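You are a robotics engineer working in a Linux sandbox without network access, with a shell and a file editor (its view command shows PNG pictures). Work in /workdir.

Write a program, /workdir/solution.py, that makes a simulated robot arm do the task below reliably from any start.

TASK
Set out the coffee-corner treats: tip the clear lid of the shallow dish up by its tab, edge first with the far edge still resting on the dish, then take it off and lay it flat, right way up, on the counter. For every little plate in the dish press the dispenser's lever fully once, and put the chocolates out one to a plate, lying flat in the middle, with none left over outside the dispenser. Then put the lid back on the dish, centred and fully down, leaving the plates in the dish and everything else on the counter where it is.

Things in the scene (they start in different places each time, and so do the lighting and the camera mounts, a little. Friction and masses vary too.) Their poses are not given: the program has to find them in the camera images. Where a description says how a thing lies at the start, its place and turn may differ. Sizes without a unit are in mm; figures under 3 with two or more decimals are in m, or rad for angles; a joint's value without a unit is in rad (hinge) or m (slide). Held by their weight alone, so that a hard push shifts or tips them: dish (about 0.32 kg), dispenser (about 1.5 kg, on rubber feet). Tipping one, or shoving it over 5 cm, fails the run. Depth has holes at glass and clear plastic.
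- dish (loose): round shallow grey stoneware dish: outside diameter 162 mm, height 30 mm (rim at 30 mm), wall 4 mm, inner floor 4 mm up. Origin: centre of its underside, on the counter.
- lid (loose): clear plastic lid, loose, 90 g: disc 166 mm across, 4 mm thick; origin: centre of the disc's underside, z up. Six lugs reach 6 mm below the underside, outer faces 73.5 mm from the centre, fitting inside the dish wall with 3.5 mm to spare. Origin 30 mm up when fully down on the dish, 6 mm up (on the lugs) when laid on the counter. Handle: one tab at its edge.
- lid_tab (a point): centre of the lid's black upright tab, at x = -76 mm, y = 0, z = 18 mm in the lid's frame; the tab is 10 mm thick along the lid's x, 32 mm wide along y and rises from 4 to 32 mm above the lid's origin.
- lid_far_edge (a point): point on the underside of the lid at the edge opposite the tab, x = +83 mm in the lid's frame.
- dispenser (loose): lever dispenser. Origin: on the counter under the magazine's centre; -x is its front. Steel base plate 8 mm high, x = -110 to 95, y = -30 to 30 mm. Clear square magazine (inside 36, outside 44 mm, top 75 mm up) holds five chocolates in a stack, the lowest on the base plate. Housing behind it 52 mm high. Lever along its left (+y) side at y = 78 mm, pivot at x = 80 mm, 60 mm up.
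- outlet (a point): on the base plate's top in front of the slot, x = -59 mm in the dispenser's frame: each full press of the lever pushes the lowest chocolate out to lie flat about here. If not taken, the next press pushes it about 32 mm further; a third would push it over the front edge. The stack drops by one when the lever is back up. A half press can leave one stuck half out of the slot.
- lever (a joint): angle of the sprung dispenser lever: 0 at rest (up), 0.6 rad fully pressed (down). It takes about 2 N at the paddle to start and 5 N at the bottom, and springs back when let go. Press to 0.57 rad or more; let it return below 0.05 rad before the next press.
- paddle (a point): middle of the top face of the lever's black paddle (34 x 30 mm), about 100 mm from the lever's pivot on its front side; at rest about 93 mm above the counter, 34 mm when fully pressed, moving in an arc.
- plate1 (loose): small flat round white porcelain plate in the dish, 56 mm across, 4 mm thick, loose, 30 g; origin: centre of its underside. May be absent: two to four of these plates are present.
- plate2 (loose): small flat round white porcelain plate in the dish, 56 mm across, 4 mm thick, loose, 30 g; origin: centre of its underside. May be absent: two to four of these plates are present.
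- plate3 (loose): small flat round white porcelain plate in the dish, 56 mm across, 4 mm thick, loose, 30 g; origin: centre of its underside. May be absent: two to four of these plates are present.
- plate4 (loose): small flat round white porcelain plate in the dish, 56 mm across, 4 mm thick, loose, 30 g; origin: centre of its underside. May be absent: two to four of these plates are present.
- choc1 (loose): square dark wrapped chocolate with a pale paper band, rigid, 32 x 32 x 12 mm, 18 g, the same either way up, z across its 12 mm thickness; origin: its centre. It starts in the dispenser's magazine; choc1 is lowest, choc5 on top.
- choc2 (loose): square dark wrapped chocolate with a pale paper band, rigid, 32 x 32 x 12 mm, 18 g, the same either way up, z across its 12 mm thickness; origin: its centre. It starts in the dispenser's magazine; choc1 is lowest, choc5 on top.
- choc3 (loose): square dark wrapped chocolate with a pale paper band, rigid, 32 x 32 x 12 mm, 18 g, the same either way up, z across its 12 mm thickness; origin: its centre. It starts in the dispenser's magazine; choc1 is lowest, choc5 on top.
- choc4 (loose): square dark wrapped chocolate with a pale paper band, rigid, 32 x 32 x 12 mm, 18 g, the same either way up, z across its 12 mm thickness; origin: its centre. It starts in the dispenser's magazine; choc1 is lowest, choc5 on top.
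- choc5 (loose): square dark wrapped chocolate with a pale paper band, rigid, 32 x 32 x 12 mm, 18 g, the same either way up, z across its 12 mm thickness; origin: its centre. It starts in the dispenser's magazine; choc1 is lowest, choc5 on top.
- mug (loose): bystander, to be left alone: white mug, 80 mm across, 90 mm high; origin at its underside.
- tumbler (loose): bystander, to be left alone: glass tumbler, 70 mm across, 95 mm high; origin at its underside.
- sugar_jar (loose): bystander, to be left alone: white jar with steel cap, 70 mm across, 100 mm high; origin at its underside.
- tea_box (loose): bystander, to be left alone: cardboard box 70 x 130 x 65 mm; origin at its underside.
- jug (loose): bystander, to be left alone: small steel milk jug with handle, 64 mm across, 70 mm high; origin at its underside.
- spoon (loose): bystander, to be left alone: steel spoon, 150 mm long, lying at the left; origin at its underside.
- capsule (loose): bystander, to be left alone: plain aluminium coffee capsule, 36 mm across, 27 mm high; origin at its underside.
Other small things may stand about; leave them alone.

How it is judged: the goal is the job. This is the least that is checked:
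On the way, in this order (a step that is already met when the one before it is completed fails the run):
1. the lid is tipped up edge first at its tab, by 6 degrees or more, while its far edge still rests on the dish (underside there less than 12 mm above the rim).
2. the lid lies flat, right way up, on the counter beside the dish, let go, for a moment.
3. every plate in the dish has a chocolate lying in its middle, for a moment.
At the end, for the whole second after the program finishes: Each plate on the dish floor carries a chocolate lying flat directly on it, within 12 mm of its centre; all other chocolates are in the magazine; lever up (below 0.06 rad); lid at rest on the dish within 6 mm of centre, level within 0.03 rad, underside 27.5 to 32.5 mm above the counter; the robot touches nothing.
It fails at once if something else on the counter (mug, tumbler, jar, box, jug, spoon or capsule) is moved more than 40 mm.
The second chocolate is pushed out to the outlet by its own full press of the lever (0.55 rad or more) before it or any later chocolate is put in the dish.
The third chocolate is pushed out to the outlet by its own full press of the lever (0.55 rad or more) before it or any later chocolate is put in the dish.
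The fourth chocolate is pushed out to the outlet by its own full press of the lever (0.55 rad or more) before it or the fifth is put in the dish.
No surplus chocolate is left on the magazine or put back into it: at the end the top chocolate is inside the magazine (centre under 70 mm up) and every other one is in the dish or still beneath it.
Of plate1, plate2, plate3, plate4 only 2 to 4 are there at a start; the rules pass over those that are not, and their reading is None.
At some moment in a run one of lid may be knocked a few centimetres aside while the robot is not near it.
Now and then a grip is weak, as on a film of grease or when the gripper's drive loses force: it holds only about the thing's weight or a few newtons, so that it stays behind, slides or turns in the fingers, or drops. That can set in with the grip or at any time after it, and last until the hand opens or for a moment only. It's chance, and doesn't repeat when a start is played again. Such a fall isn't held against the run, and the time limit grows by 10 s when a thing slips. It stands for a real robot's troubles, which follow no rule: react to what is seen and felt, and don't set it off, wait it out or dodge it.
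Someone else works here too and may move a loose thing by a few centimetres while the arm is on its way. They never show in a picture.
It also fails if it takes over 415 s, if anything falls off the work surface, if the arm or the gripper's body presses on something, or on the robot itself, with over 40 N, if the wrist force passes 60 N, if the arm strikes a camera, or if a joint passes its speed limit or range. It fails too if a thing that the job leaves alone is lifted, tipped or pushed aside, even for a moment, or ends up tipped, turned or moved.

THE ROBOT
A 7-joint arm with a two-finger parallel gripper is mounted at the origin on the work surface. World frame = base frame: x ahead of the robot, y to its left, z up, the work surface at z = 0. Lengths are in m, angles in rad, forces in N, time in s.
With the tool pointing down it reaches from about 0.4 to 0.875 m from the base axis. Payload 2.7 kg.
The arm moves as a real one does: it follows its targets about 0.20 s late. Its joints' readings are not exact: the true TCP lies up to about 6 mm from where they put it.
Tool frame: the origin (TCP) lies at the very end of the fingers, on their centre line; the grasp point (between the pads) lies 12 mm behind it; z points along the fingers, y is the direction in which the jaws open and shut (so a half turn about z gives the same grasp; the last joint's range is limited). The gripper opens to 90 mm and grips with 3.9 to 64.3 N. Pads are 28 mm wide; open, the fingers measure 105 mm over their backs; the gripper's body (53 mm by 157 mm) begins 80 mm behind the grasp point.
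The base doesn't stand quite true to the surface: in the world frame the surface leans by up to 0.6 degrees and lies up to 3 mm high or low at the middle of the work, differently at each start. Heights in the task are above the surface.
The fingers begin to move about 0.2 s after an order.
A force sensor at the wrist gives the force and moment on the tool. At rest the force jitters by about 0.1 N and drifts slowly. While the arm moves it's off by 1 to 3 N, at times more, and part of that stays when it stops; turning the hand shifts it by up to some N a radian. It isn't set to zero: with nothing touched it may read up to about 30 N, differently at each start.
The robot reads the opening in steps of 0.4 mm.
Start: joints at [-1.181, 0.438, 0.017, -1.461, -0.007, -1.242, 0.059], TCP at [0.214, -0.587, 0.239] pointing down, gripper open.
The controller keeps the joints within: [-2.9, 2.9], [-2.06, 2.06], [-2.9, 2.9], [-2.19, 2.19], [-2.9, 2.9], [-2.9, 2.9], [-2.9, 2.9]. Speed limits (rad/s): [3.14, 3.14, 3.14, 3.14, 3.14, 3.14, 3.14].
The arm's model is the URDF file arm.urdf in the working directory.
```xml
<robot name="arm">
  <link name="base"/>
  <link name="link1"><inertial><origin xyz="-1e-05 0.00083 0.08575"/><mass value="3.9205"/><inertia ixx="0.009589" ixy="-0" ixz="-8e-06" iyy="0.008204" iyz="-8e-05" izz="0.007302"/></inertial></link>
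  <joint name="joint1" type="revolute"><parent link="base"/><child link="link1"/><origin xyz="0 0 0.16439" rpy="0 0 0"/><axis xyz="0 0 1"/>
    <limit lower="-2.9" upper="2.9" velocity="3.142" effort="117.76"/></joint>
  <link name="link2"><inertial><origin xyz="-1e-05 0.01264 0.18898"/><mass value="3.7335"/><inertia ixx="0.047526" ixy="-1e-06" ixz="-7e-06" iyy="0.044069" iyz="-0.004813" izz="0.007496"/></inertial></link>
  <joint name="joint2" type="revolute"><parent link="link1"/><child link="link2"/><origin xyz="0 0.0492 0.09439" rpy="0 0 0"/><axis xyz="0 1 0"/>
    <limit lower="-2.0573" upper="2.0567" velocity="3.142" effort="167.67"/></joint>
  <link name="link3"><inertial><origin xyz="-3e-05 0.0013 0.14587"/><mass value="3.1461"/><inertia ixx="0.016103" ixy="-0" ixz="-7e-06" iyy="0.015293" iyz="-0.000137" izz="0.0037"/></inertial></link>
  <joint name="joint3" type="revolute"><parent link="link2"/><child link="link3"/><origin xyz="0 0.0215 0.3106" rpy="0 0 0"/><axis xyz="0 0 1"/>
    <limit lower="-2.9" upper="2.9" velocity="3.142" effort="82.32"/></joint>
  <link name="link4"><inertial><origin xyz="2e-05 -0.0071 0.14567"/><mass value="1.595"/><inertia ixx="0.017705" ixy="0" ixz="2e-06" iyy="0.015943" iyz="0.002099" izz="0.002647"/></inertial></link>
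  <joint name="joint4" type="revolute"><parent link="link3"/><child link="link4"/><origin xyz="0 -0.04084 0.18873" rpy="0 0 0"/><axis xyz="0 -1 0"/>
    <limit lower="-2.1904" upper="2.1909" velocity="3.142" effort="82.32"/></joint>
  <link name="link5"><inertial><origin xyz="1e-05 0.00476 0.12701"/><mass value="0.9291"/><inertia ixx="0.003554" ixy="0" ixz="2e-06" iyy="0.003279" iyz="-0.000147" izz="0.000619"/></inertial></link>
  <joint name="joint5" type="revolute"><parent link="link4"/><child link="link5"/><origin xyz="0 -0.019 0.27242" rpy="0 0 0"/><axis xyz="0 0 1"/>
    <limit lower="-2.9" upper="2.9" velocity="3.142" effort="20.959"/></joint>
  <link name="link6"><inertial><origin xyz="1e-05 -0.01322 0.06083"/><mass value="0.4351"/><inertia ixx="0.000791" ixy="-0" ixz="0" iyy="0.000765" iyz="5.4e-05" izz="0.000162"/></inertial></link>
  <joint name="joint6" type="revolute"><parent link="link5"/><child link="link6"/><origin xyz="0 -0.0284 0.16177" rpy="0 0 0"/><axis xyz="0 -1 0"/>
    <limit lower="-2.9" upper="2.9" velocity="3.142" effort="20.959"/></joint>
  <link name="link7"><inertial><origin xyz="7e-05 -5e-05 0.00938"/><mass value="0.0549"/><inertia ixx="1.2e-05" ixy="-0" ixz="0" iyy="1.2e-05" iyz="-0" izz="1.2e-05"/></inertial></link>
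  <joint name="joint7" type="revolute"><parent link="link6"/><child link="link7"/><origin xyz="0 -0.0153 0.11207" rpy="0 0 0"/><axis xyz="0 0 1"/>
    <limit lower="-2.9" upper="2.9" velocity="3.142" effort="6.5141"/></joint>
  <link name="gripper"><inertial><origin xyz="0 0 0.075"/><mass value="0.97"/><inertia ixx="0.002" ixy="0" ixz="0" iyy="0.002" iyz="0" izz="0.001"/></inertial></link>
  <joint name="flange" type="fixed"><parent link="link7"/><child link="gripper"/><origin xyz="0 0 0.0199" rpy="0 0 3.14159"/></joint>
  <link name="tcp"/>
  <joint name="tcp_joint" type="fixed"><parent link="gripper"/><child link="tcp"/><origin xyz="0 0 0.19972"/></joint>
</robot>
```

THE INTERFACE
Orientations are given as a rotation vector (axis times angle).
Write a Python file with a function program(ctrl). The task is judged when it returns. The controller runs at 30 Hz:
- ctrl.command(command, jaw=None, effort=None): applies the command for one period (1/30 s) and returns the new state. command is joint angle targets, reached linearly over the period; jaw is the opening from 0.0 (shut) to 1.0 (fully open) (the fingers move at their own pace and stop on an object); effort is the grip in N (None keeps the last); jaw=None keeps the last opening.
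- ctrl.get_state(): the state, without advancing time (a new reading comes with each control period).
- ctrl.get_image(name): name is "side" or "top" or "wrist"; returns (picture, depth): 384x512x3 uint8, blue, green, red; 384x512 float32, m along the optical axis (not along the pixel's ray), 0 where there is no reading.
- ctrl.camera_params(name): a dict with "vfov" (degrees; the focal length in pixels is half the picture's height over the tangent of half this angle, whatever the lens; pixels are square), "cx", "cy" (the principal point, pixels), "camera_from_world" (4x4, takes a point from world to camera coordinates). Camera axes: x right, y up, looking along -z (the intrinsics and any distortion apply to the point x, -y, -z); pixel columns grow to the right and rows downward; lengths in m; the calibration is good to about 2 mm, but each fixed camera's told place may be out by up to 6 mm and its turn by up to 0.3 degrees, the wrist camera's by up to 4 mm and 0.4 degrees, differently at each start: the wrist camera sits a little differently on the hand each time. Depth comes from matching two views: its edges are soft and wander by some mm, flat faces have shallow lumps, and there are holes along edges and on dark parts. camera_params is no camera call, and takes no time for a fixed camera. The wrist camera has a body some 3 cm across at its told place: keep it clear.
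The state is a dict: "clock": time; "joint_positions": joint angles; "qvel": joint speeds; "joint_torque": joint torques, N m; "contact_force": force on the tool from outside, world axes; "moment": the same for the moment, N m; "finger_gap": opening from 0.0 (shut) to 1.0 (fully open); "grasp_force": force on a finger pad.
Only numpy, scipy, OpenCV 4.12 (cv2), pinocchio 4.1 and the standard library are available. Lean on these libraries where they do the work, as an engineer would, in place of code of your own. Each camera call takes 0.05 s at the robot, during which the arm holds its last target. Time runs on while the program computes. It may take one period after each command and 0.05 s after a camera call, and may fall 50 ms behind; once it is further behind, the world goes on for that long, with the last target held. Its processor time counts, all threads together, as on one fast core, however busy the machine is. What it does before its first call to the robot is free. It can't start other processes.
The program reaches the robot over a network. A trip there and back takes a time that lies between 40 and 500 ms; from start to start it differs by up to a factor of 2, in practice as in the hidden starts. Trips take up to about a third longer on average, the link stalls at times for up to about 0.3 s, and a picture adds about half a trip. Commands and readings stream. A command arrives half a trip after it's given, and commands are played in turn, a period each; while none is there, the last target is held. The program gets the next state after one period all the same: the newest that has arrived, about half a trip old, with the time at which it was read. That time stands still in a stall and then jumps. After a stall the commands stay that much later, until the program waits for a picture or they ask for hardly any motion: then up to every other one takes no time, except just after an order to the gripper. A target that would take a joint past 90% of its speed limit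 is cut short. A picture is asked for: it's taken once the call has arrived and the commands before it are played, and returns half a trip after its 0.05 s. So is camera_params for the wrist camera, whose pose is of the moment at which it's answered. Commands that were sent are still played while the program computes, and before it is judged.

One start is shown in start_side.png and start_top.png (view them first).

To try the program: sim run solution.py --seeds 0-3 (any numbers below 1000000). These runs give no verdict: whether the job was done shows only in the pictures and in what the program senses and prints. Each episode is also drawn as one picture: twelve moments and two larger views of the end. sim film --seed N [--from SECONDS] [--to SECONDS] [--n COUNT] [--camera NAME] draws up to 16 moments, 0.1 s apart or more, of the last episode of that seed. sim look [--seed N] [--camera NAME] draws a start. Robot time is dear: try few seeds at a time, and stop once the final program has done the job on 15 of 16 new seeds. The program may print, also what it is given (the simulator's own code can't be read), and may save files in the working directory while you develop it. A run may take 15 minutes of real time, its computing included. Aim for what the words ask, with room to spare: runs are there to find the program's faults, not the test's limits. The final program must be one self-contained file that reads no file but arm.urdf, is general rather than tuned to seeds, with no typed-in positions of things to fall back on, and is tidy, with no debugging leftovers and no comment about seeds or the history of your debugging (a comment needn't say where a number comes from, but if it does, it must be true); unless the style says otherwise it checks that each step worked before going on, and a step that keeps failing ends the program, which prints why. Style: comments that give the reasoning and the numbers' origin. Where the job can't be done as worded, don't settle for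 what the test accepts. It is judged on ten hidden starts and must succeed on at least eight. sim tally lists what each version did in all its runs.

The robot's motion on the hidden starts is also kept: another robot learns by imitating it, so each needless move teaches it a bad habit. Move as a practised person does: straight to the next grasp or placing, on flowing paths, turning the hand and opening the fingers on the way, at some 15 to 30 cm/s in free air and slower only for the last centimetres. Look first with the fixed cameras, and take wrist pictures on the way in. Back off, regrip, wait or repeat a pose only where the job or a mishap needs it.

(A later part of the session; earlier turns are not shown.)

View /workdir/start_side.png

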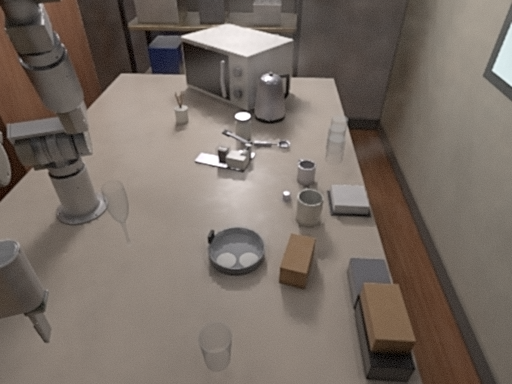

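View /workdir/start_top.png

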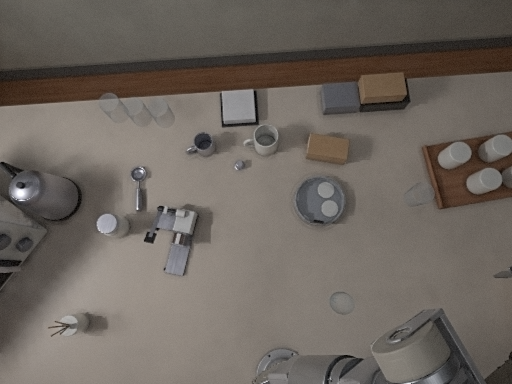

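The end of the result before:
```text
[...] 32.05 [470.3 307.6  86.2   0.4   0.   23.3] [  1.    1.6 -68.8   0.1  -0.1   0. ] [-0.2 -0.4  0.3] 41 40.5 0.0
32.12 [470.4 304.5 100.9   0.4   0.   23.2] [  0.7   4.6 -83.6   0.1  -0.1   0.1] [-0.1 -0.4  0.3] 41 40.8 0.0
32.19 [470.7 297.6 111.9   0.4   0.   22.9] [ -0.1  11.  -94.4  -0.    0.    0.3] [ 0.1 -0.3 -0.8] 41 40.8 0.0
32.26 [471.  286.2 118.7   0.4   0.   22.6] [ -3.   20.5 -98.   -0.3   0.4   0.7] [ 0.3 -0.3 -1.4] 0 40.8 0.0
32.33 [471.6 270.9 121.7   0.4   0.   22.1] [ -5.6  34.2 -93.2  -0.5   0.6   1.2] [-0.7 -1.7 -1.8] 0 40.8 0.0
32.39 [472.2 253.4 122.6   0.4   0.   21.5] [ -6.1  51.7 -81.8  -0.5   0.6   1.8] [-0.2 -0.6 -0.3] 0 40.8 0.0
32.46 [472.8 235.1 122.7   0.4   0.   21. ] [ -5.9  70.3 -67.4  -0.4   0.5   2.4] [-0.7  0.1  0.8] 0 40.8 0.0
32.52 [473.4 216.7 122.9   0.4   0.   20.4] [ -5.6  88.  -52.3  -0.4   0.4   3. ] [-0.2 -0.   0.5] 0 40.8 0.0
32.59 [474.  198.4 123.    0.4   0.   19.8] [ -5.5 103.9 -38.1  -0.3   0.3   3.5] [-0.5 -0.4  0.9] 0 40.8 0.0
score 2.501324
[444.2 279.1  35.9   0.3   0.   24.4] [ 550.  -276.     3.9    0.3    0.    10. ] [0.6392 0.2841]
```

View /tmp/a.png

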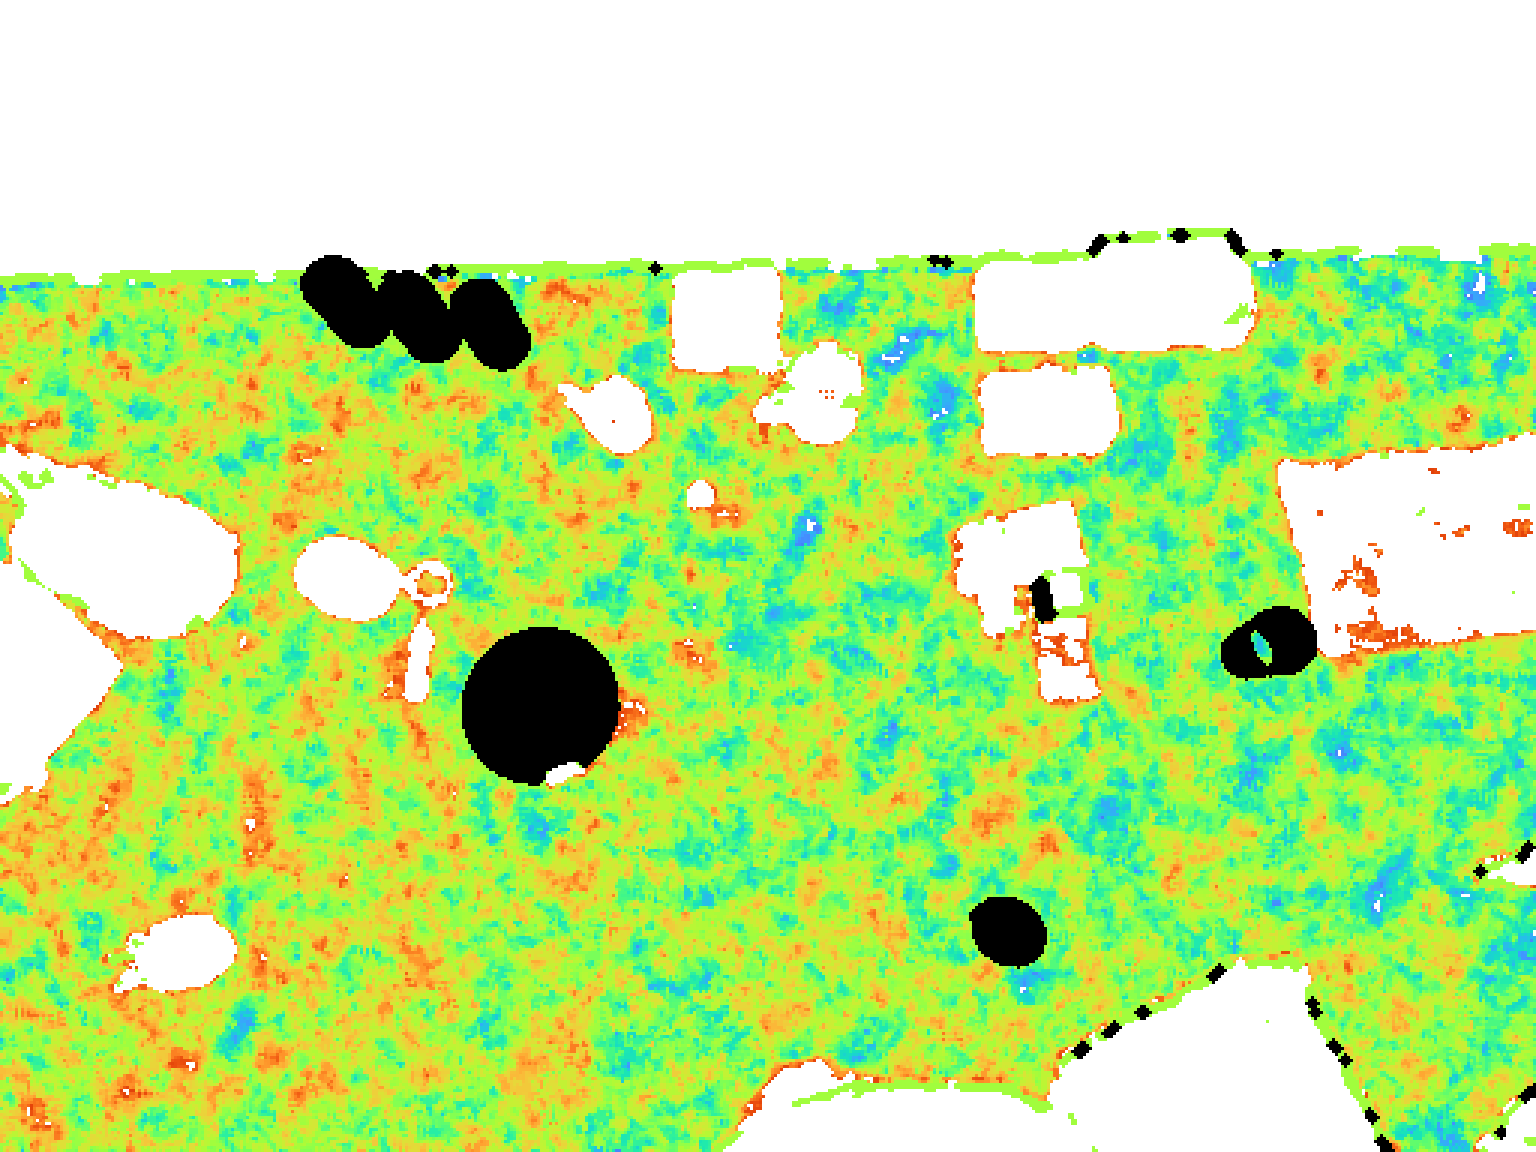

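```bash
cd /workdir; cat > /tmp/t.py <<'E'
import sys; sys.path.insert(0,'/workdir/dev')
from off import *
L=load(sys.argv[1]);V=[view(v) for v in L['views']]
near=np.array([.44,.275])
for i,n in ((1,near),(14,[.64,.28]),(16,near)):
    lid=find_lid(V[i],n,.12);print(i,P(lid),V[i].height_of(lid[:3,3]))
    r=lid_outline(V[i],lid,.006);res=outline_radius(lid,V[i].T[:3,3],r,LID_THICK)-LID_R;print('  res',np.mean(res)*1e3,np.std(res)*1e3)
for i,s in ((2,1),(3,1),(15,-1)):
    g=inv(frame(TAB_X,0,.007,yaw=s*np.pi/2));h=find_held_lid(V[i],g);print(i,P(inv(g)@h),'tab',apply(inv(g)@h,[TAB_X,0,0])*1e3,'far',apply(inv(g)@h,[LID_R,0,0])*1e3)
    for T in (g,h):
        r=lid_outline(V[i],V[i].hand@T,.006);res=outline_radius(V[i].hand@T,V[i].T[:3,3],r,LID_THICK)-LID_R;print('  res',np.round([x.mean()*1e3 for x in np.array_split(res,10)],2),np.std(res)*1e3)
for i in (1,2,3,6,9,12,13,14,15,16):
    v=V[i];d=find_dish(v,near)
    m=v.solid&(v.height>0.0275)&(v.height<0.032)&(np.abs(apart(v.points,near)-0.079)<0.01);p=v.points[m]
    f=least_squares(lambda a:apart(p,a)-a[2],np.r_[near,.079],loss='soft_l1',f_scale=.001).x if len(p)>300 else np.zeros(3)
    print(i,None if d is None else d*1e3,f*1e3,np.degrees(yaw_of(v.hand)))
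E
python3 /tmp/t.py 318917; python3 dev/trace.py 318917 12.5 13.9;  python3 dev/trace.py 318917 74.3 75.6
```

```text
1 [440.9 274.8  32.9  -0.1   0.2  21.3] 0.029556863200576614
  res -0.5990060056736812 0.546965038804673
14 [652.1 238.1   9.7   0.2  -0.4  24.4] 0.005575349490774595
  res -0.6476647476263774 0.5363833016455932
16 [441.2 274.4  34.6   0.3  -0.4  24.8] 0.029439128426325463
  res -0.5586101758145606 0.5186925743596695
2 [ 1.1 -0.7 -0.5  0.  -0.9 -0. ] tab [-74.9294  -0.6655  -1.6469] far [84.0513 -0.6659  0.8325]
  res [-0.54 -0.57 -0.6  -0.6  -0.41 -0.14  0.08  0.57  1.8   1.35] 1.161298602559728
  res [ 0.14  0.08 -0.02 -0.13 -0.12 -0.03  0.02  0.03  0.   -0.04] 0.3223911647454746
3 [ 0.  -0.9 -1.3  0.1  0.6 -0. ] tab [-75.9742  -0.8881  -0.5301] far [83.0172 -0.8861 -2.1855]
  res [-0.67 -0.95 -0.97 -1.   -1.04 -1.02 -0.98 -1.19 -1.91 -1.43] 0.6692271531062719
  res [ 0.24 -0.04 -0.05 -0.12 -0.08 -0.04  0.03  0.05  0.03 -0.05] 0.33371053783522125
15 [ 0.6  1.3 -1.5  0.  -0.2  0. ] tab [-75.3608   1.2654  -1.8178] far [83.6382  1.2651 -1.256 ]
  res [-1.12 -1.23 -1.27 -1.26 -1.21 -1.05 -0.84 -0.68 -0.38 -0.16] 0.49154214660742657
  res [ 0.17  0.04 -0.03 -0.07 -0.11 -0.07  0.03  0.04  0.   -0.02] 0.31749601643769376
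1 [439.1218 274.0652] [0. 0. 0.] 114.34196194186673
2 [439.7604 274.395 ] [0. 0. 0.] 111.3514658117683
3 [442.198  272.3437] [442.5618 272.9341  77.8072] 111.31533686088817
6 [441.6654 275.5275] [441.7323 275.3925  77.6688] 8.272664636106326
9 [441.3975 275.6216] [441.5358 275.3845  77.5644] 8.816022079304242
12 [441.3519 275.6524] [441.4729 275.3533  77.635 ] 7.560390600274356
13 [441.2301 275.0132] [441.3449 274.826   77.6053] 22.583022302910003
14 None [443.5694 272.4922  78.1952] -68.85714844391563
15 [441.9791 274.7895] [0. 0. 0.] -65.63748549351986
16 [441.4483 274.9254] [0. 0. 0.] -65.63697436127565
12.50 [567.9 257.4  28.5   0.   -0.4 111.2] [ 3.1  0.6 33.5 -0.2  0.8  0.1] [0. 0. 0.] 0 9.9 20.0
12.57 [567.9 257.4  25.5   0.   -0.4 111.2] [ 2.5 -0.1 30.6 -0.1  0.6  0.1] [-0.3  0.3 -0.3] 0 9.9 20.0
12.63 [567.9 257.4  23.    0.   -0.4 111.2] [ 1.6 -0.8 26.6 -0.1  0.5 -0. ] [-0.8 -0.4 -0.2] 0 9.9 20.0
12.70 [567.9 257.4  20.8   0.   -0.4 111.2] [ 1.  -1.4 22.5 -0.1  0.4 -0.1] [-0.5 -1.2 -0.7] 0 9.9 20.0
12.77 [567.9 257.4  19.2   0.   -0.4 111.2] [ 0.7 -1.7 18.7 -0.1  0.3 -0.1] [-0.6 -0.6 -0.7] 0 9.9 20.0
12.83 [567.9 257.4  18.2   0.   -0.4 111.2] [ 0.7 -1.9 15.2 -0.1  0.2 -0.1] [-0.7 -0.7 -0.3] 0 9.9 20.0
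12.89 [567.9 257.4  17.8   0.   -0.4 111.2] [ 0.8 -1.9 12.3 -0.   0.1 -0.2] [-0.5 -0.8 -0.7] 0 9.9 20.0
12.96 [567.9 257.4  17.7   0.   -0.4 111.2] [ 0.8 -1.9  9.2 -0.   0.1 -0.2] [-0.1 -0.9 -0.3] 0 9.9 20.0
13.03 [567.9 257.4  17.7   0.   -0.4 111.2] [ 0.7 -1.5  6.3 -0.   0.  -0.1] [-0.2 -0.8 -0.5] 40 9.9 20.0
13.10 [567.9 257.4  17.7   0.   -0.4 111.2] [ 0.5 -1.   4.1 -0.   0.  -0.1] [-0.2 -0.4 -0.8] 40 9.9 20.0
13.17 [567.9 257.4  17.7   0.   -0.4 111.2] [ 0.3 -0.7  2.5 -0.   0.  -0.1] [-0.5 -0.6 -0.5] 40 9.9 20.0
13.23 [567.9 257.4  17.7   0.   -0.4 111.2] [ 0.2 -0.4  1.4 -0.   0.  -0. ] [-0.3 -0.7 -0.7] 40 9.9 20.0
13.30 [567.9 257.4  18.5   0.   -0.4 111.2] [ 0.1 -0.2  0.  -0.   0.  -0. ] [-0.3 -0.9 -0.9] 40 9.9 20.0
13.36 [567.9 257.4  21.4   0.   -0.4 111.2] [ 0.1 -0.1 -3.2  0.  -0.  -0. ] [-0.4 -0.7 -0.5] 40 9.9 20.0
13.43 [567.9 257.4  27.9   0.   -0.4 111.2] [ 0.1  0.1 -9.9  0.  -0.   0. ] [-0.8 -0.7  0.5] 40 10.3 0.0
13.50 [567.9 257.4  38.7   0.   -0.4 111.2] [  0.2   0.1 -20.6   0.   -0.    0. ] [-0.5 -0.7  0.4] 40 15.6 0.0
13.57 [567.9 257.4  53.1   0.   -0.4 111.2] [  0.2   0.2 -35.    0.   -0.    0. ] [-0.6 -0.6  0.4] 40 22.9 0.0
13.63 [567.8 257.4  69.7   0.   -0.4 111.2] [  0.2   0.2 -51.6   0.   -0.    0. ] [-0.5 -0.7  0.5] 40 30.9 0.0
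13.70 [567.7 256.6  86.2   0.   -0.4 111. ] [  0.3   1.  -68.2   0.   -0.    0.2] [-0.4 -0.6  0.4] 40 37.4 0.0
13.77 [567.2 253.5 100.7   0.   -0.4 110.3] [ -1.    3.  -81.7  -0.1   0.3   0.8] [-0.3 -0.7 -0.1] 40 39.3 0.0
13.83 [566.1 246.7 111.6   0.   -0.4 108.8] [ -2.5   8.5 -87.6  -0.3   0.6   2.3] [-1.4 -1.4 -1. ] 40 39.7 0.0
13.90 [564.3 235.3 118.4  -0.   -0.4 106.4] [ -1.2  19.4 -83.9  -0.4   0.6   4.8] [-1.3 -1.4 -0.4] 0 40.1 0.0
74.35 [372.6 242.   48.5   0.2  -0.2 -65.6] [-0.3  2.3 16.6  0.1 -0.3  0. ] [0. 0. 0.] 0 9.9 20.0
74.38 [372.6 242.   46.3   0.2  -0.2 -65.6] [-0.1  2.6 18.6  0.2 -0.3  0.1] [-0.2 -0.2  0.3] 0 9.9 20.0
74.38 [372.6 242.   44.7   0.2  -0.2 -65.6] [-0.1  2.6 20.2  0.2 -0.3  0.1] [-0.2 -0.2  0.3] 0 9.9 20.0
74.55 [372.6 242.   43.8   0.2  -0.2 -65.6] [-0.1  2.7 15.8  0.2 -0.3  0.2] [-0.2  0.4  0.9] 0 9.9 20.0
74.61 [372.6 242.   43.3   0.2  -0.2 -65.6] [-0.3  2.2 13.3  0.2 -0.2  0.2] [0.3 0.  0.3] 0 9.9 20.0
74.68 [372.6 242.   43.2   0.2  -0.2 -65.6] [-0.5  1.3 10.2  0.1 -0.1  0.1] [ 0.3  0.1 -0.1] 0 9.9 20.0
74.75 [372.6 242.   43.2   0.2  -0.2 -65.6] [-0.5  0.8  8.3  0.  -0.   0.1] [-0.2  0.2  0. ] 40 9.9 20.0
74.82 [372.6 242.   43.2   0.2  -0.2 -65.6] [-0.2  0.6  6.8  0.  -0.   0.1] [-0.3  0.2  0.1] 40 9.9 20.0
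74.88 [372.6 242.   43.2   0.2  -0.2 -65.6] [-0.1  0.5  5.1  0.  -0.   0. ] [ 0.1  0.1 -0.1] 40 9.9 20.0
74.95 [372.6 242.   43.3   0.2  -0.2 -65.6] [-0.1  0.2  3.4  0.  -0.   0. ] [-0.1  0.2 -0.1] 40 9.9 20.0
75.02 [372.6 242.   43.9   0.2  -0.2 -65.6] [-0.1  0.1  1.3  0.   0.  -0. ] [-0.   0.1 -0. ] 40 9.9 20.0
75.08 [372.6 242.   46.6   0.2  -0.2 -65.6] [-0.2  0.  -2.2  0.   0.  -0. ] [-0.1  0.3  0.1] 40 9.9 20.0
75.15 [372.6 242.2  52.6   0.2  -0.2 -65.6] [-0.1 -0.2 -8.8  0.   0.  -0. ] [ 0.1  0.4 -0. ] 40 9.9 20.0
75.22 [372.1 243.2  61.9   0.2  -0.2 -65.6] [  0.5  -1.2 -18.4   0.    0.   -0. ] [0.1 0.2 0.9] 40 10.7 0.0
75.28 [370.8 246.2  73.4   0.2  -0.2 -65.6] [  1.9  -4.1 -29.9   0.    0.   -0. ] [0.1 0.3 1. ] 40 16.4 0.0
75.34 [368.6 251.5  84.9   0.2  -0.2 -65.6] [  4.2  -9.4 -41.4  -0.    0.   -0. ] [-0.   0.2  1.1] 40 22.9 0.0
75.42 [365.8 258.   94.2   0.3  -0.3 -65.6] [  7.  -15.9 -50.7  -0.    0.1  -0. ] [0.  0.2 1. ] 40 32.1 0.0
75.48 [363.2 264.1 100.5   0.3  -0.3 -65.6] [  9.4 -22.1 -57.   -0.1   0.2  -0. ] [0.8 0.8 0.5] 40 37.8 0.0
75.55 [361.4 268.3 104.1   0.3  -0.3 -65.6] [  8.8 -28.1 -58.7  -0.4   0.5  -0. ] [ 0.4  0.8 -0. ] 40 39.3 0.0
```

```bash
cd /workdir; python3 - <<'E'
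s=open('solution.py').read()
def rep(a,b,n=1):
    global s
    assert s.count(a)>=1,a
    s=s.replace(a,b)
def between(a,b,new):
    global s
    i=s.index(a);j=s.index(b,i);s=s[:i]+new+s[j:]
rep('''FINGER_SIDE, PAD_LENGTH = 0.0138, 0.0498
''','''FINGER_SIDE, PAD_LENGTH = 0.0138, 0.0498
LID_HOLE_R = 0.0823         # the hole that the lid leaves in the depth, measured; a little under LID_R
''')
rep("TURN_RATE = 1.3","TURN_RATE = 1.7")
rep("LID_CRUISE = 0.056          # lugs 20 mm over the rim: low, so that a dropped lid can't turn over",
    "LID_CRUISE = 0.072          # clears the rim even if it sags, yet too low for a dropped lid to turn over")
rep("LID_THICK) - LID_R) < band","LID_THICK) - LID_HOLE_R) < band")
rep("rays, LID_THICK) - LID_R,","rays, LID_THICK) - LID_HOLE_R,")
rep('    print("score", best[0])\n','')
rep("best[0] > 2.1 else None","best[0] > 1.9 else None")

between("    def has_lost_load(self):","    def release(",'''    def load_has_shifted(self):
        """The fingers shut when the load is gone, and are pried apart when it swings between them."""
        return self.load is not None and abs(self.gap - self.load) > 0.005

    def check_load(self):
        if not self.load_has_shifted():
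            return
        self.hold(0.3)
        if self.gap < self.load / 2:
            self.load = None
            raise Mishap("it slipped out of the fingers")
        raise Mishap("it twisted in the fingers")

    def grip(self, width, effort):
        """Close on a thing of the given width and check that it is there."""
        self.opening, self.effort = 0.0, effort
        before, gaps = self.gap, []
        for _ in range(75):
            self.step(self.pose)
            gaps.append((self.state["clock"], self.gap))
            earlier = [gap for clock, gap in gaps if clock < gaps[-1][0] - 0.09]
            stopped = earlier and earlier[-1] - self.gap < 0.0005 and self.gap < before - 0.002
            if stopped or self.state["grasp_force"] > 0.8 * effort and abs(self.gap - width) < 0.001:
                break
        if abs(self.gap - width) > 0.003:
            closed_to = self.gap
            self.release(before)
            raise Mishap(f"the fingers closed to {1e3 * closed_to:.0f} mm, not {1e3 * width:.0f}")
        self.load = width

''')
rep("if not lost and self.has_lost_load():","if not lost and self.load_has_shifted():")
rep('''        if lost:
            self.check_load()
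''','''        if lost:
            self.check_load()
            raise Mishap("it moved in the fingers")
''')
rep('''        self.opening, self.load = opening, None
        self.hold(0.2)''','''        self.opening, self.load = opening, None
        self.hold(0.23)''')

between("def find_lid(","def find_held_lid",'''def find_lid_centre(view, near, reach):
    """Rough centre of the round hole that the clear lid leaves in the depth, or None."""
    grid = Grid(near, reach + 0.1, 0.004)
    kernel = ring(0, 0.075, grid.cell, 0.105) - ring(0.092, 0.105, grid.cell)
    centre, score = grid.peak(correlate(view.sample(view.glass, grid.xy, 0.02), kernel))
    return centre if score > 0.45 else None


def find_lid(view, centre):
    """The lid's frame from its outline and its tab; None unless the whole tab shows."""
    # The tab is the darkest thing near the edge that stands higher than a chocolate.
    mask = view.solid & (view.height > 0.025) & (view.height < 0.11) & (view.brightness < 0.7)
    mask &= grow(view.glass, 12)
    points, darkness = view.points[mask], 0.7 - view.brightness[mask]
    on_edge = np.abs(apart(points, centre) + TAB_X) < 0.022
    points, darkness = points[on_edge], darkness[on_edge]
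    if len(points) < 4:
        return None
    some = points[::max(1, len(points) // 60)]
    tab = some[np.argmax((apart(some[:, None], points) < 0.012) @ darkness ** 2)]
    points = points[apart(points, tab) < 0.034]
    z = np.percentile(points[:, 2], 85) - TAB_TOP
    level = pose_of(view.level(centre))[3:5]
    pose = np.r_[centre, z, level, np.arctan2(*(centre - points[:, :2].mean(axis=0))[::-1])]
    pixel = view.T[2, 3] / view.camera.K[0, 0]
    for band in (0.020, 0.006):
        rays = lid_outline(view, frame(*pose), band)
        local = apply(inv(frame(*pose)), points)
        on_top = local[:, 2] > np.percentile(local[:, 2], 85) - 3 * pixel
        top = points[on_top].mean(axis=0)
        if len(rays) < 60:
            return None

        def misfit(p):
            T = frame(*p)
            return np.r_[outline_radius(T, view.T[:3, 3], rays, LID_THICK) - LID_HOLE_R,
                         3 * (apply(T, [TAB_X, 0, TAB_TOP]) - top), 0.01 * (p[3:5] - level)]
        pose = least_squares(misfit, pose, loss="soft_l1", f_scale=pixel, max_nfev=15).x
    if (abs(np.ptp(local[on_top, 1]) - TAB_WIDTH) > 4.5 * pixel
            or np.linalg.norm(apply(frame(*pose), [TAB_X, 0, TAB_TOP]) - top) > 4 * pixel):
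        return None
    if np.linalg.norm(pose[3:5] - level) < 0.03:        # within the fit's noise: it lies level
        pose[2:5] = view.ground(pose) + view.height_of(top) - TAB_TOP, *level
        pose[:2] = least_squares(lambda xy: misfit(np.r_[xy, pose[2:]]), pose[:2],
                                 loss="soft_l1", f_scale=pixel).x
    return frame(*pose)


''')
rep("TAB_X, TAB_TOP, TAB_THICK = -0.076, 0.032, 0.010","TAB_X, TAB_TOP, TAB_THICK, TAB_WIDTH = -0.076, 0.032, 0.010, 0.032")

between("def finger_room(","# --------------------------------------------------------------------------------------- job",'''def hand_room(view, T, opening, dispenser, ignore=None):
    """Room round the hand if it comes down to frame T, not counting a chocolate at `ignore`."""
    p = view.points[::2, ::2][view.solid[::2, ::2]]
    p = p[(apart(p, T[:3, 3]) < 0.1) & (p[:, 2] > T[2, 3] + 0.001)]
    if ignore is not None:
        outside = np.abs(apply(inv(ignore), p)) - [CHOC_SIDE / 2, CHOC_SIDE / 2, CHOC_THICK / 2]
        p = p[outside.max(axis=1) > 0.006]
    magazine = Grid([0, 0], 0.022, 0.002).xy.reshape(-1, 2)       # clear, so it has no depth
    magazine = apply(dispenser, np.c_[magazine, np.full(len(magazine), 0.075)])
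    p = np.abs(apply(inv(T), np.r_[p, magazine]))
    fingers = box_distance(p[:, :2] - [0, (opening + FINGER_THICK) / 2], [PAD_HALF, FINGER_THICK / 2])
    body = box_distance(p[p[:, 2] > BODY_RISE, :2], BODY_HALF)
    return np.sort(np.r_[fingers, body])[2]         # two stray depth readings don't make an obstacle


def choose_parking(view, lid_at_start, lid, dispenser, spoilt):
    """Centre of a patch of bare counter for the lid, from the top camera's view of the start."""
    here = lid[:2, 3]
    grid = Grid(here, 0.5, 0.005)
    height = cv2.medianBlur(np.where(view.solid, view.height, 0).astype(np.float32), 3)
    # This camera's depth has lumps of 6 mm, so low things count only if their colour differs too.
    things = (np.abs(height) > 0.010) | (height > 0.003) & (np.abs(view.blueness) > 0.04) | view.glass
    things[things] = outline_radius(lid_at_start, view.T[:3, 3], view.rays(things), 0) > LID_R + 0.015

    def room(*layers):
        taken = sum(view.sample(mask & things, grid.xy, z) for mask, z in layers) > 0.3
        taken |= view.sample(np.ones_like(height), grid.xy, 0) < 1
        return grid.cell * cv2.distanceTransform((~taken).astype(np.uint8), cv2.DIST_L2, 5)
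    glass = [(view.glass, z) for z in (0, 0.07, 0.14, 0.2)]         # its height is unknown
    tall = [(height > z - 0.02, z) for z in (0.05, 0.09)]
    floor_room = room((things, 0), *glass[:2], *tall) - LID_R
    air_room = room(*glass[:2], *tall) - LID_R
    body_room = room(*glass, tall[1]) - np.hypot(*BODY_HALF)

    tab = grid.xy + TAB_X * lid[:2, 0]
    radius, distance = apart(tab, [0, 0]), apart(grid.xy, here)
    margin = np.minimum.reduce([floor_room, distance - LID_R - DISH_R, body_room[grid.index(tab)]])
    ok = (margin > 0.015) & (radius > 0.45) & (radius < 0.8)
    for place in spoilt:
        ok &= apart(grid.xy, place) > LID_R
    # Near the dish and on the way to the dispenser, and best with 5 cm to spare all round and
    # within the arm's reach, since it may get knocked.
    cost = (distance + 0.3 * apart(grid.xy, dispenser[:3, 3])
            + 6 * np.maximum(0.05 - margin, 0) + 4 * np.maximum(0.48 - radius, 0))
    for s in np.linspace(0.1, 0.9, 9):      # it is carried low, and best not over anything at all
        on_way = grid.index(here + s * (grid.xy - here))
        ok &= air_room[on_way] > min(0.012, air_room[grid.index(here)] - 0.005)
        cost += 0.3 * np.maximum(-floor_room[on_way], 0)
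    if not ok.any():
        raise Failure("there is no free place for the lid")
    return grid.peak(np.where(ok, -cost, -np.inf))[0]


''')
rep("JAW_SPAN, PAD_HALF, FINGER_THICK = 0.090, 0.014, 0.0075\n","JAW_SPAN, PAD_HALF, FINGER_THICK = 0.090, 0.014, 0.0075\nBODY_HALF, BODY_RISE = np.array([0.0265, 0.0785]), 0.092    # the gripper's body, above the fingertips\n")

between("class Job:","def program(ctrl)",'''class Job:
    def __init__(self, ctrl):
        self.arm = Arm(ctrl)
        self.wrist = WristCamera(ctrl, self.arm)
        self.overview = Camera(ctrl, "top").look()
        self.view = self.overview           # always the latest view: it supplies the counter's plane
        middle, reach = np.array([0.55, 0.0]), 0.55         # covers the arm's working range
        self.dish = find_lid_centre(self.view, middle, reach)
        self.dispenser = find_dispenser(self.view, middle, reach, np.radians(np.arange(-180, 180, 10)), 0.006)
        if self.dish is None or self.dispenser is None:
            raise Failure("the top camera doesn't show both the lid and the dispenser")
        self.lid = find_lid(self.view, self.dish)
        if self.lid is None:                # the tab is only 3 pixels thick here: leave it to the wrist camera
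            self.lid = self.view.level(self.dish, DISH_RIM, np.arctan2(self.dish[1], self.dish[0]))
        self.lid_at_start = self.lid
        self.held = None                    # frame, in the hand, of what the fingers hold
        self.tipped, self.spoilt = False, []
        self.plates, self.served, self.dispensed = 0, 0, 0
        self.last_seen = None               # where to start looking for a stray chocolate
        self.overtravel = 0.0015            # the arm gives about this much under the lever's 6 N

    def run(self):
        self.retry("taking the lid off", self.uncover)
        self.serve()
        self.retry("putting the lid back", self.cover)
        self.say(f"done: {self.plates} chocolates served and the lid back on")

    def say(self, text):
        print(f"{self.arm.state['clock']:6.1f} s  {text}")

    def retry(self, what, step):
        for _ in range(TRIES):
            try:
                return step()
            except Mishap as mishap:
                self.say(f"{what}: {mishap}")
                reason = mishap
        raise Failure(f"{what} failed {TRIES} times; the last time, {reason}")

    def look(self, within=0.004):
        self.view = self.wrist.look(within)
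        return self.view

    def go(self, T, opening=None):
        """Travel to frame T: up out of whatever the fingers are in, across, and down if T is low."""
        here, jaw = self.arm.target, [] if opening is None else [opening]
        far = apart(here[:3, 3], T[:3, 3]) > 0.07
        safe = self.view.ground(here[:3, 3]) + CRUISE if far else min(T[2, 3], here[2, 3] + 0.045)
        legs = [(raised(here, safe - here[2, 3]), FAST)] if here[2, 3] < safe - 0.01 else []
        low = CRUISE - self.view.height_of(T[:3, 3])
        if far and low > 0.01:
            way = (here[:2, 3] - T[:2, 3]) / apart(here[:3, 3], T[:3, 3])
            legs.append((frame(*(low * way), low) @ T, FAST, *jaw))
        self.arm.move(*legs, (T, FAST, *jaw))

    def viewpoint(self, xy, height, yaw, back):
        """A hand frame that stops short of xy, so that the fingers hide nothing there."""
        T = self.view.level(xy, height, yaw) @ frame(-back)
        T[:2, 3] *= max(1, 0.42 / apart(T[:3, 3], [0, 0]))      # the arm folds little further
        return T

    def see_dish(self):
        dish = find_dish(self.view, self.dish)
        if dish is not None:
            self.dish = dish
        return dish is not None

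    # The lid

    def uncover(self):
        self.put_down_lid()
        self.see_lid()
        self.see_dish()
        off_centre = apart(self.lid[:3, 3], self.dish)
        if self.tipped and not self.spoilt and self.lies_flat(self.lid) and off_centre > LID_R + DISH_R + 0.02:
            self.say("the lid fell flat beside the dish and can stay there")
            return
        parking = choose_parking(self.overview, self.lid_at_start, self.lid, self.dispenser, self.spoilt,
                                 self.dish)
        self.take_lid()
        if not self.tipped or off_centre < 0.01:
            self.tip_lid()
        self.bring_lid(parking)
        self.lower_lid(parking, LUG)
        lying = find_held_lid(self.look(), inv(self.arm.actual) @ self.lid)     # the fingers are open by now
        if not self.lies_flat(self.view.hand @ lying):
            self.spoilt.append(parking)
            raise Mishap("the lid doesn't lie flat there")
        self.say("the lid lies on the counter")

    def cover(self):
        self.put_down_lid()
        self.see_lid()
        if self.lid_is_seated():
            return
        self.take_lid()
        self.bring_lid(self.dish)
        if not self.see_dish():
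            raise Mishap("the dish doesn't show under the lid")
        self.lower_lid(self.dish, DISH_RIM)
        self.see_lid()
        if not self.lid_is_seated():
            raise Mishap("the lid isn't down in the middle of the dish")

    def lies_flat(self, lid):
        self.say(f"DBG flat {np.degrees(np.arccos(lid[2, 2])):.1f} {1e3 * self.view.height_of(lid[:3, 3]):.1f}")
        return lid[2, 2] > np.cos(0.05) and abs(self.view.height_of(lid[:3, 3]) - LUG) < 0.004

    def lid_is_seated(self):
        if apart(self.lid[:3, 3], self.dish) > 0.05 or not self.see_dish():
            return False
        off, height = apart(self.lid[:3, 3], self.dish), self.view.height_of(self.lid[:3, 3])
        self.say(f"the lid is {1e3 * off:.1f} mm off centre and {1e3 * height:.1f} mm up")
        # A lug can only be on the rim if the lid is 3.5 mm off centre; it then tilts it by 0.04 rad.
        return off < 0.004 and abs(height - DISH_RIM) < 0.002 and self.lid[2, 2] > np.cos(0.03)

    def tab_grasp(self):
        """Jaws across the tab's thickness, so that the pads' faces bear the lid's overhang."""
        return self.arm.easiest(self.lid @ frame(TAB_X, 0, LID_THICK + TIP_CLEAR, yaw=np.pi / 2))

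    def see_lid(self):
        """Look at the lid from just short of its tab; from further off if the tab doesn't show."""
        for higher, back in ((0.0, 0.04), (0.04, 0.10), (0.14, 0.05)):
            grasp = self.tab_grasp()
            height = max(self.view.height_of(grasp[:3, 3]) + 0.065, 0.10) + higher
            self.go(self.viewpoint(grasp[:2, 3], height, yaw_of(grasp), back), TAB_OPENING)
            centre = find_lid_centre(self.look(), self.lid[:3, 3], 0.12 + higher)
            if centre is None:
                continue
            lid = find_lid(self.view, centre)
            if lid is not None:
                self.lid = lid
                self.say(f"DBG lid {np.round(pose_of(lid) * [1e3, 1e3, 1e3, 57.3, 57.3, 57.3], 1)}")
                return
            self.lid = frame(*(centre - self.lid[:2, 3])) @ self.lid
        raise Mishap("the lid and its tab don't show in the wrist camera")

    def take_lid(self):
        grasp = self.tab_grasp()
        self.arm.move((grasp @ frame(z=0.045), FAST, TAB_OPENING), (grasp @ frame(z=0.008), NEAR), (grasp, SLOW),
                      guard=15)
        self.arm.grip(TAB_THICK, LID_GRIP)
        self.held = inv(grasp) @ self.lid

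    def carry_lid(self, *legs):
        """Move the held lid through legs given as its own frames, keeping track of where it is."""
        try:
            self.arm.move(*[(T @ inv(self.held), speed) for T, speed in legs])
        finally:
            T = self.arm.target @ self.held
            self.lid = self.view.level(T[:2, 3], LUG, yaw_of(T))

    def see_held_lid(self, within=0.004):
        self.look(within)
        self.arm.check_load()
        new = find_held_lid(self.view, self.held)
        self.say(f"DBG held {np.round(pose_of(inv(self.held) @ new) * [1e3, 1e3, 1e3, 57.3, 57.3, 57.3], 1)}")
        self.held = new

    def tip_lid(self):
        """Swing the lid up about the farthest point of the rim that it rests on."""
        angle = np.linspace(0, 2 * np.pi, 180)
        rim = np.c_[self.dish + DISH_R * np.c_[np.cos(angle), np.sin(angle)], np.full(180, self.lid[2, 3])]
        rim = apply(inv(self.lid), rim)
        hinge = self.lid @ frame(np.max(rim[apart(rim, [0, 0]) < LID_R + 0.002, 0], initial=0))
        # The hand leads the swing by a thirtieth, which keeps the far edge down on the rim
        # whatever small angle the pads gave the lid as they closed.
        swing = [hinge @ frame(tilt_y=a) @ inv(hinge) @ self.lid @ frame(TAB_X, tilt_y=a / 30) @ frame(-TAB_X)
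                 for a in np.linspace(0, TIP_ANGLE, 5)[1:]]
        self.carry_lid(*[(T, SLOW) for T in swing])
        self.see_held_lid()
        lid = self.view.hand @ self.held
        tilt = -np.arcsin(lid[2, 0])
        edge = self.view.height_of(apply(lid, [LID_R, 0, 0])) - DISH_RIM
        self.say(f"the lid is tipped by {np.degrees(tilt):.1f} degrees, far edge {1e3 * edge:+.1f} mm from the rim")
        if tilt < np.radians(8) or edge > 0.007:
            raise Mishap("it shifted in the fingers as it was tipped")
        self.tipped = True

    def bring_lid(self, xy):
        """Lift the lid clear, levelling it, and carry it to above xy."""
        lid = self.arm.target @ self.held
        yaw, legs = yaw_of(lid), []
        if lid[2, 0] > 0.03:        # the far edge is the higher: levelling it first would press it down
            lid = raised(lid, 0.03)
            legs.append((lid, NEAR))
        height = max(LID_CRUISE, self.view.height_of(apply(lid, [TAB_X, 0, 0])))
        self.carry_lid(*legs, (self.view.level(lid[:2, 3], height, yaw), NEAR),
                       (self.view.level(xy, LID_CRUISE, yaw), 0.2))
        self.see_held_lid(0.002)

    def lower_lid(self, xy, height):
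        """Set the lid down level and let go."""
        goal = self.view.level(xy, height, yaw_of(self.lid))
        self.carry_lid((raised(goal, 0.025), NEAR), (raised(goal, 0.012), NEAR / 2), (goal, SLOW))
        self.arm.hold(0.1)
        self.arm.release(TAB_OPENING)
        self.lid = goal

    def put_down_lid(self):
        """After a mishap that left the lid in the fingers: lower the tab and let go, to grip afresh."""
        if self.arm.load:
            self.arm.load = None
            over_dish = apart(self.lid[:3, 3], self.dish) < LID_R + DISH_R
            self.lower_lid(self.lid[:2, 3], DISH_RIM + LUG if over_dish else 2 * LUG)

    # The dispenser

    def dispense(self):
        """One full press of the lever; returns the chocolate that it pushed out."""
        hand = self.arm.easiest(self.dispenser @ frame(*PADDLE))
        self.go(self.viewpoint(hand[:2, 3], CRUISE + 0.005, yaw_of(hand), 0.035), 0.0)
        yaws = yaw_of(self.dispenser) + np.radians(np.arange(-24, 25, 3))
        dispenser = find_dispenser(self.look(), self.dispenser[:3, 3], 0.08, yaws, 0.003)
        if dispenser is None:
            raise Mishap("the dispenser doesn't show in the wrist camera")
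        self.say(f"DBG dispenser {np.round(pose_of(dispenser) * [1e3, 1e3, 1e3, 57.3, 57.3, 57.3], 1)}")
        self.dispenser = dispenser
        if self.at_outlet():
            raise Mishap("a chocolate is out already")
        paddle = find_paddle(self.view, dispenser)
        if paddle is None:
            raise Mishap("the paddle doesn't show whole and up")
        turn = inv(dispenser) @ self.arm.easiest(dispenser)
        self.press(dispenser @ frame(*(paddle - PADDLE)[:2]), turn)
        # Up until the lever is back, then round the magazine to above the outlet.
        self.arm.move((dispenser @ frame(PRESS_X, PADDLE[1], 0.112) @ turn, NEAR),
                      (dispenser @ frame(OUTLET_X, 0.03, 0.107) @ turn, FAST, CHOC_OPENING),
                      (dispenser @ frame(OUTLET_X, 0, 0.095) @ turn, FAST))
        self.look()
        chocolate = self.at_outlet()
        if not chocolate:
            raise Mishap("no chocolate lies at the outlet")
        return chocolate

    def at_outlet(self):
        """The chocolate that is right out of the slot, if any; keeps count of those that have left."""
        self.last_seen = apply(self.dispenser, [OUTLET_X, 0, 0])
        out = [c for c in find_chocolates(self.view, self.dispenser)
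               if apart(c.frame[:3, 3], self.last_seen) < 0.06
               and np.abs(apply(inv(self.dispenser), c.frame[:3, 3])[:2]).max() > 0.038]
        left = count_stack(self.view, self.dispenser)
        self.say(f"DBG left {left} out {[np.round(1e3 * apply(inv(self.dispenser), c.frame[:3, 3]), 1) for c in out]}")
        gone = max(self.served + len(out), 0 if left is None else STACK - left)
        if gone > self.served and not out:
            self.dispensed = gone
            raise Mishap("a chocolate has left the magazine but isn't at the outlet")
        self.dispensed = gone
        return out[0] if out else None

    def press(self, dispenser, turn):
        """Push the paddle down with the shut fingertips until the lever's stop is felt."""
        # The pressed paddle slopes down to the front, so it is the fingertips' rear edge that bears.
        stop = (PIVOT_Z + PADDLE_RISE / np.cos(LEVER_SWING)
                - (PIVOT_X - PRESS_X - PAD_HALF) * np.tan(LEVER_SWING))

        def at(z):
            return dispenser @ frame(PRESS_X, PADDLE[1], z) @ turn
        rest = self.arm.lift
        self.arm.move((at(0.112), FAST), (at(stop + 0.008), 0.09), (at(stop - self.overtravel), SLOW), guard=25)
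        for _ in range(6):
            for _ in range(round(0.8 / PERIOD)):        # the arm's lag and a trip, with time to spare
                self.arm.step(self.arm.pose)
                arrived = self.arm.actual[2, 3] - self.arm.pose[2] < 0.003
                if arrived and self.arm.lift - rest > 8:        # the spring alone gives 6 N here
                    self.say(f"the lever is at its stop, with {self.arm.lift - rest:.1f} N")
                    return
            self.overtravel += 0.001
            self.arm.step(self.arm.pose - [0, 0, 0.001, 0, 0, 0])
        raise Failure("the lever's stop can't be felt")

    # The chocolates

    def serve(self):
        for _ in range(STACK + TRIES):
            self.retry("serving a chocolate", self.serve_one)
            # Each placing is checked at the next visit to the dish, the last one on the way out.
            if self.served >= self.plates > 0 and not self.see_plates()[0]:
                if self.dispensed > self.served:
                    raise Failure("more chocolates are out than there are plates")
                return
        raise Failure("the chocolates won't stay on their plates")

    def serve_one(self):
        if not self.arm.load:
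            chocolate = self.seek() if self.dispensed > self.served else self.dispense()
            if chocolate is None:
                return
            self.pick(chocolate)
        try:
            self.place()
        except Mishap:
            self.last_seen = self.arm.lost_at
            raise

    def seek(self):
        """Find a chocolate that is neither on a plate nor in the magazine; None if it fell on a plate."""
        outlet = apply(self.dispenser, [OUTLET_X, 0, 0])[:2]
        places = [self.last_seen[:2], self.dish, (self.dish + outlet) / 2, outlet]
        for height in (CRUISE, CRUISE + 0.12):
            for place in places:
                if apart(place, self.dish) < DISH_R:
                    strays = self.see_plates()[1]
                    if strays or self.served >= self.dispensed:
                        return strays[0] if strays else None
                else:
                    self.go(self.viewpoint(place, height, self.arm.pose[5], 0.03), CHOC_OPENING)
                    self.look()
                chocolate = self.stray_outside_dish()
                if chocolate and apart(chocolate.frame[:3, 3], self.arm.pose) > 0.1:    # too far to aim from
                    self.go(self.viewpoint(chocolate.frame[:2, 3], CRUISE, self.arm.pose[5], 0.03), CHOC_OPENING)
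                    self.look()
                    chocolate = self.stray_outside_dish()
                if chocolate:
                    return chocolate
        raise Failure("a dropped chocolate can't be found")

    def stray_outside_dish(self):
        self.see_dish()
        strays = [c for c in find_chocolates(self.view, self.dispenser) if apart(c.frame[:3, 3], self.dish) > DISH_R]
        return min(strays, key=lambda c: apart(c.frame[:3, 3], self.arm.pose), default=None)

    def pick(self, chocolate):
        """Grip a chocolate by two opposite edges, at its centre, so that it has no cause to turn."""
        T = chocolate.frame
        self.last_seen = T[:3, 3]
        self.say(f"DBG pick {np.round(pose_of(T) * [1e3, 1e3, 1e3, 57.3, 57.3, 57.3], 1)} {chocolate.height:.4f}")
        height = max(chocolate.height - chocolate_underside(T) + TIP_CLEAR, chocolate.height - 0.003)
        options = []
        for axis in (T[:3, 0], T[:3, 1]):
            grasp = self.arm.easiest(self.view.level(T[:2, 3], height, np.arctan2(axis[0], -axis[1])))
            turn = abs(wrap(yaw_of(grasp) - self.arm.pose[5]))
            for opening in (CHOC_OPENING, RELEASE_OPENING, CHOC_SIDE + 0.005):
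                room = min(hand_room(self.view, grasp, opening, self.dispenser, T), (opening - CHOC_SIDE) / 2, 0.007)
                options.append((room - 0.03 * abs(axis[2]) - 0.002 * turn, opening, grasp))
        _, opening, grasp = max(options, key=lambda option: option[0])
        self.arm.move((raised(grasp, 0.05), FAST, opening), (raised(grasp, 0.008), NEAR), (grasp, SLOW), guard=15)
        self.arm.grip(CHOC_SIDE, CHOC_GRIP)
        self.held = inv(grasp) @ T

    def see_plates(self):
        """Look into the dish; returns the plates not yet served and the chocolates out of place."""
        for height in (CRUISE, CRUISE + 0.05):
            self.go(self.viewpoint(self.dish, height, self.arm.pose[5], 0.06))
            self.look()
            self.arm.check_load()
            plates = find_plates(self.view, self.dish) if self.see_dish() else []
            if len(plates) >= max(2, self.plates):
                break
        else:
            raise Failure("the dish and its plates don't show in the wrist camera")
        strays = [c for c in find_chocolates(self.view, self.dispenser) if apart(c.frame[:3, 3], self.dish) < DISH_R]
        bare = []
        for plate in plates:
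            on = [c for c in strays if c.flat and apart(c.frame[:3, 3], plate) < 0.008
                  and abs(c.height - PLATE_TOP - CHOC_THICK / 2) < 0.003]
            self.say(f"DBG plate {np.round(1e3 * (plate - self.dish))} {[np.round(1e3 * np.r_[c.frame[:2, 3] - plate, c.height], 1) for c in on]}")
            strays = [c for c in strays if not any(c is other for other in on)]
            bare += [] if on else [plate]
        self.plates, self.served = len(plates), len(plates) - len(bare)
        if strays:
            self.last_seen = self.dish
        return bare, strays

    def place(self):
        bare, strays = self.see_plates()
        if not bare:
            raise Failure("there is a chocolate in the hand and no plate for it")
        held = find_held_chocolate(self.view, self.held)
        self.say(f"DBG held {np.round(1e3 * held[:3, 3], 1)} {np.degrees(pose_of(held)[4]):.1f}")
        # A plate with no stray on it, and far ones first, so as not to pass low over served ones.
        plate = max(bare, key=lambda p: min([apart(p, c.frame[:3, 3]) for c in strays] + [0.05])
                    + 0.01 * apart(p, self.arm.pose))
        # A tilted chocolate is set on its low edge and falls flat from there. It would stay upright
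        # within 21 degrees of the vertical, so one that is held on edge is leaned over first.
        tilt = np.arctan2(held[0, 2], held[2, 2])
        lean = np.radians(35) if abs(tilt) > np.radians(55) else 0.0
        slope = wrap(tilt + lean, np.pi)
        fall = np.sign(slope) * (CHOC_SIDE * (1 - np.cos(slope)) + CHOC_THICK * abs(np.sin(slope))) / 2
        height = PLATE_TOP + chocolate_underside(frame(tilt_y=slope))
        options = []
        for turn in np.radians(np.arange(-75, 76, 15)):
            upright = self.view.level(plate, height, self.arm.pose[5] + turn) @ frame(fall)
            room = hand_room(self.view, upright @ frame(z=-0.003), RELEASE_OPENING, self.dispenser)
            options.append((min(room, 0.004) - 0.001 * abs(turn), upright))
        hand = max(options, key=lambda option: option[0])[1] @ frame(tilt_y=lean) @ frame(*-held[:3, 3])
        self.arm.move((raised(hand, 0.055), 0.2), (raised(hand, 0.010), NEAR), (hand, SLOW), guard=15)
        self.arm.hold(0.1)
        self.arm.check_load()
        self.arm.release(RELEASE_OPENING)
        self.served, self.last_seen = self.served + 1, self.dish


''')
rep("def choose_parking(view, lid_at_start, lid, dispenser, spoilt):","def choose_parking(view, lid_at_start, lid, dispenser, spoilt, dish):")
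rep("radius, distance = apart(tab, [0, 0]), apart(grid.xy, here)","radius, distance = apart(tab, [0, 0]), apart(grid.xy, dish)")
rep("# Motion.\n","# Motion.\nPRESS_X = -0.018            # the paddle's middle swings between x = -15 and -20 mm\n")
rep("        self.load = None                # width of what is being carried\n","        self.load = None                # width of what is being carried\n        self.held_until = None          # where the hand last was with its load in place\n")
rep('''        self.state = self.ctrl.command(self.q, jaw=self.opening / JAW_SPAN, effort=self.effort)
''','''        self.state = self.ctrl.command(self.q, jaw=self.opening / JAW_SPAN, effort=self.effort)
        if self.load and abs(self.gap - self.load) < 0.002:
            self.held_until = self.actual[:3, 3]
''')
rep("self.last_seen = self.arm.lost_at","self.last_seen = self.arm.held_until")
rep("        self.load = width\n","        self.load, self.held_until = width, self.actual[:3, 3]\n")
open('solution.py','w').write(s)
E
cat > /tmp/t.py <<'E'
import sys; sys.path.insert(0,'/workdir/dev')
from off import *
L=load(318917);V=[view(v) for v in L['views']]
c=find_lid_centre(V[0],np.array([.55,0]),.55);lid=find_lid(V[0],c);ds=timed(find_dispenser,V[0],np.array([.55,0]),.55,np.radians(np.arange(-180,180,10)),.006);print(P(lid),P(ds),timed(choose_parking,V[0],lid,lid,ds,[],c))
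for i,n in ((1,c),(14,[.64,.28]),(16,c)): print(P(find_lid(V[i],find_lid_centre(V[i],n,.12))))
for i,s in ((2,1),(3,1),(15,-1)):
    g=inv(frame(TAB_X,0,.007,yaw=s*np.pi/2));h=timed(find_held_lid,V[i],g);print(i,P(inv(g)@h))
print(timed(hand_room,V[6],V[6].level([.471,.309],.011,.3),.041,ds),timed(find_held_chocolate,V[6],frame(z=.003))[:3,3],timed(find_plates,V[6],c),len(timed(find_chocolates,V[13],ds)))
E
OPENBLAS_NUM_THREADS=1 python3 /tmp/t.py
```

```text
   [find_dispenser 134 ms]    [choose_parking 38 ms] [444.4 279.1  35.9   0.3   0.   23.3] [ 550.  -276.     3.9    0.3    0.    10. ] [0.5494 0.0391]
[441.  275.2  32.9  -0.1   0.2  21.7]
[652.3 238.1   9.7   0.2  -0.4  24.2]
[441.6 274.3  34.6   0.3  -0.4  24.1]
   [find_held_lid 14 ms] 2 [ 0.4  0.   1.  -0.  -0.9 -0. ]
   [find_held_lid 14 ms] 3 [-0.6 -0.2  0.1  0.   0.6  0. ]
   [find_held_lid 14 ms] 15 [ 0.1  0.6 -0.1  0.1 -0.2 -0. ]
   [hand_room 4 ms]    [find_held_chocolate 40 ms]    [find_plates 18 ms]    [find_chocolates 22 ms] 0.003584537660493966 [0.0004 0.     0.0027] [array([0.47 , 0.309]), array([0.41 , 0.306]), array([0.409, 0.243])] 3
```

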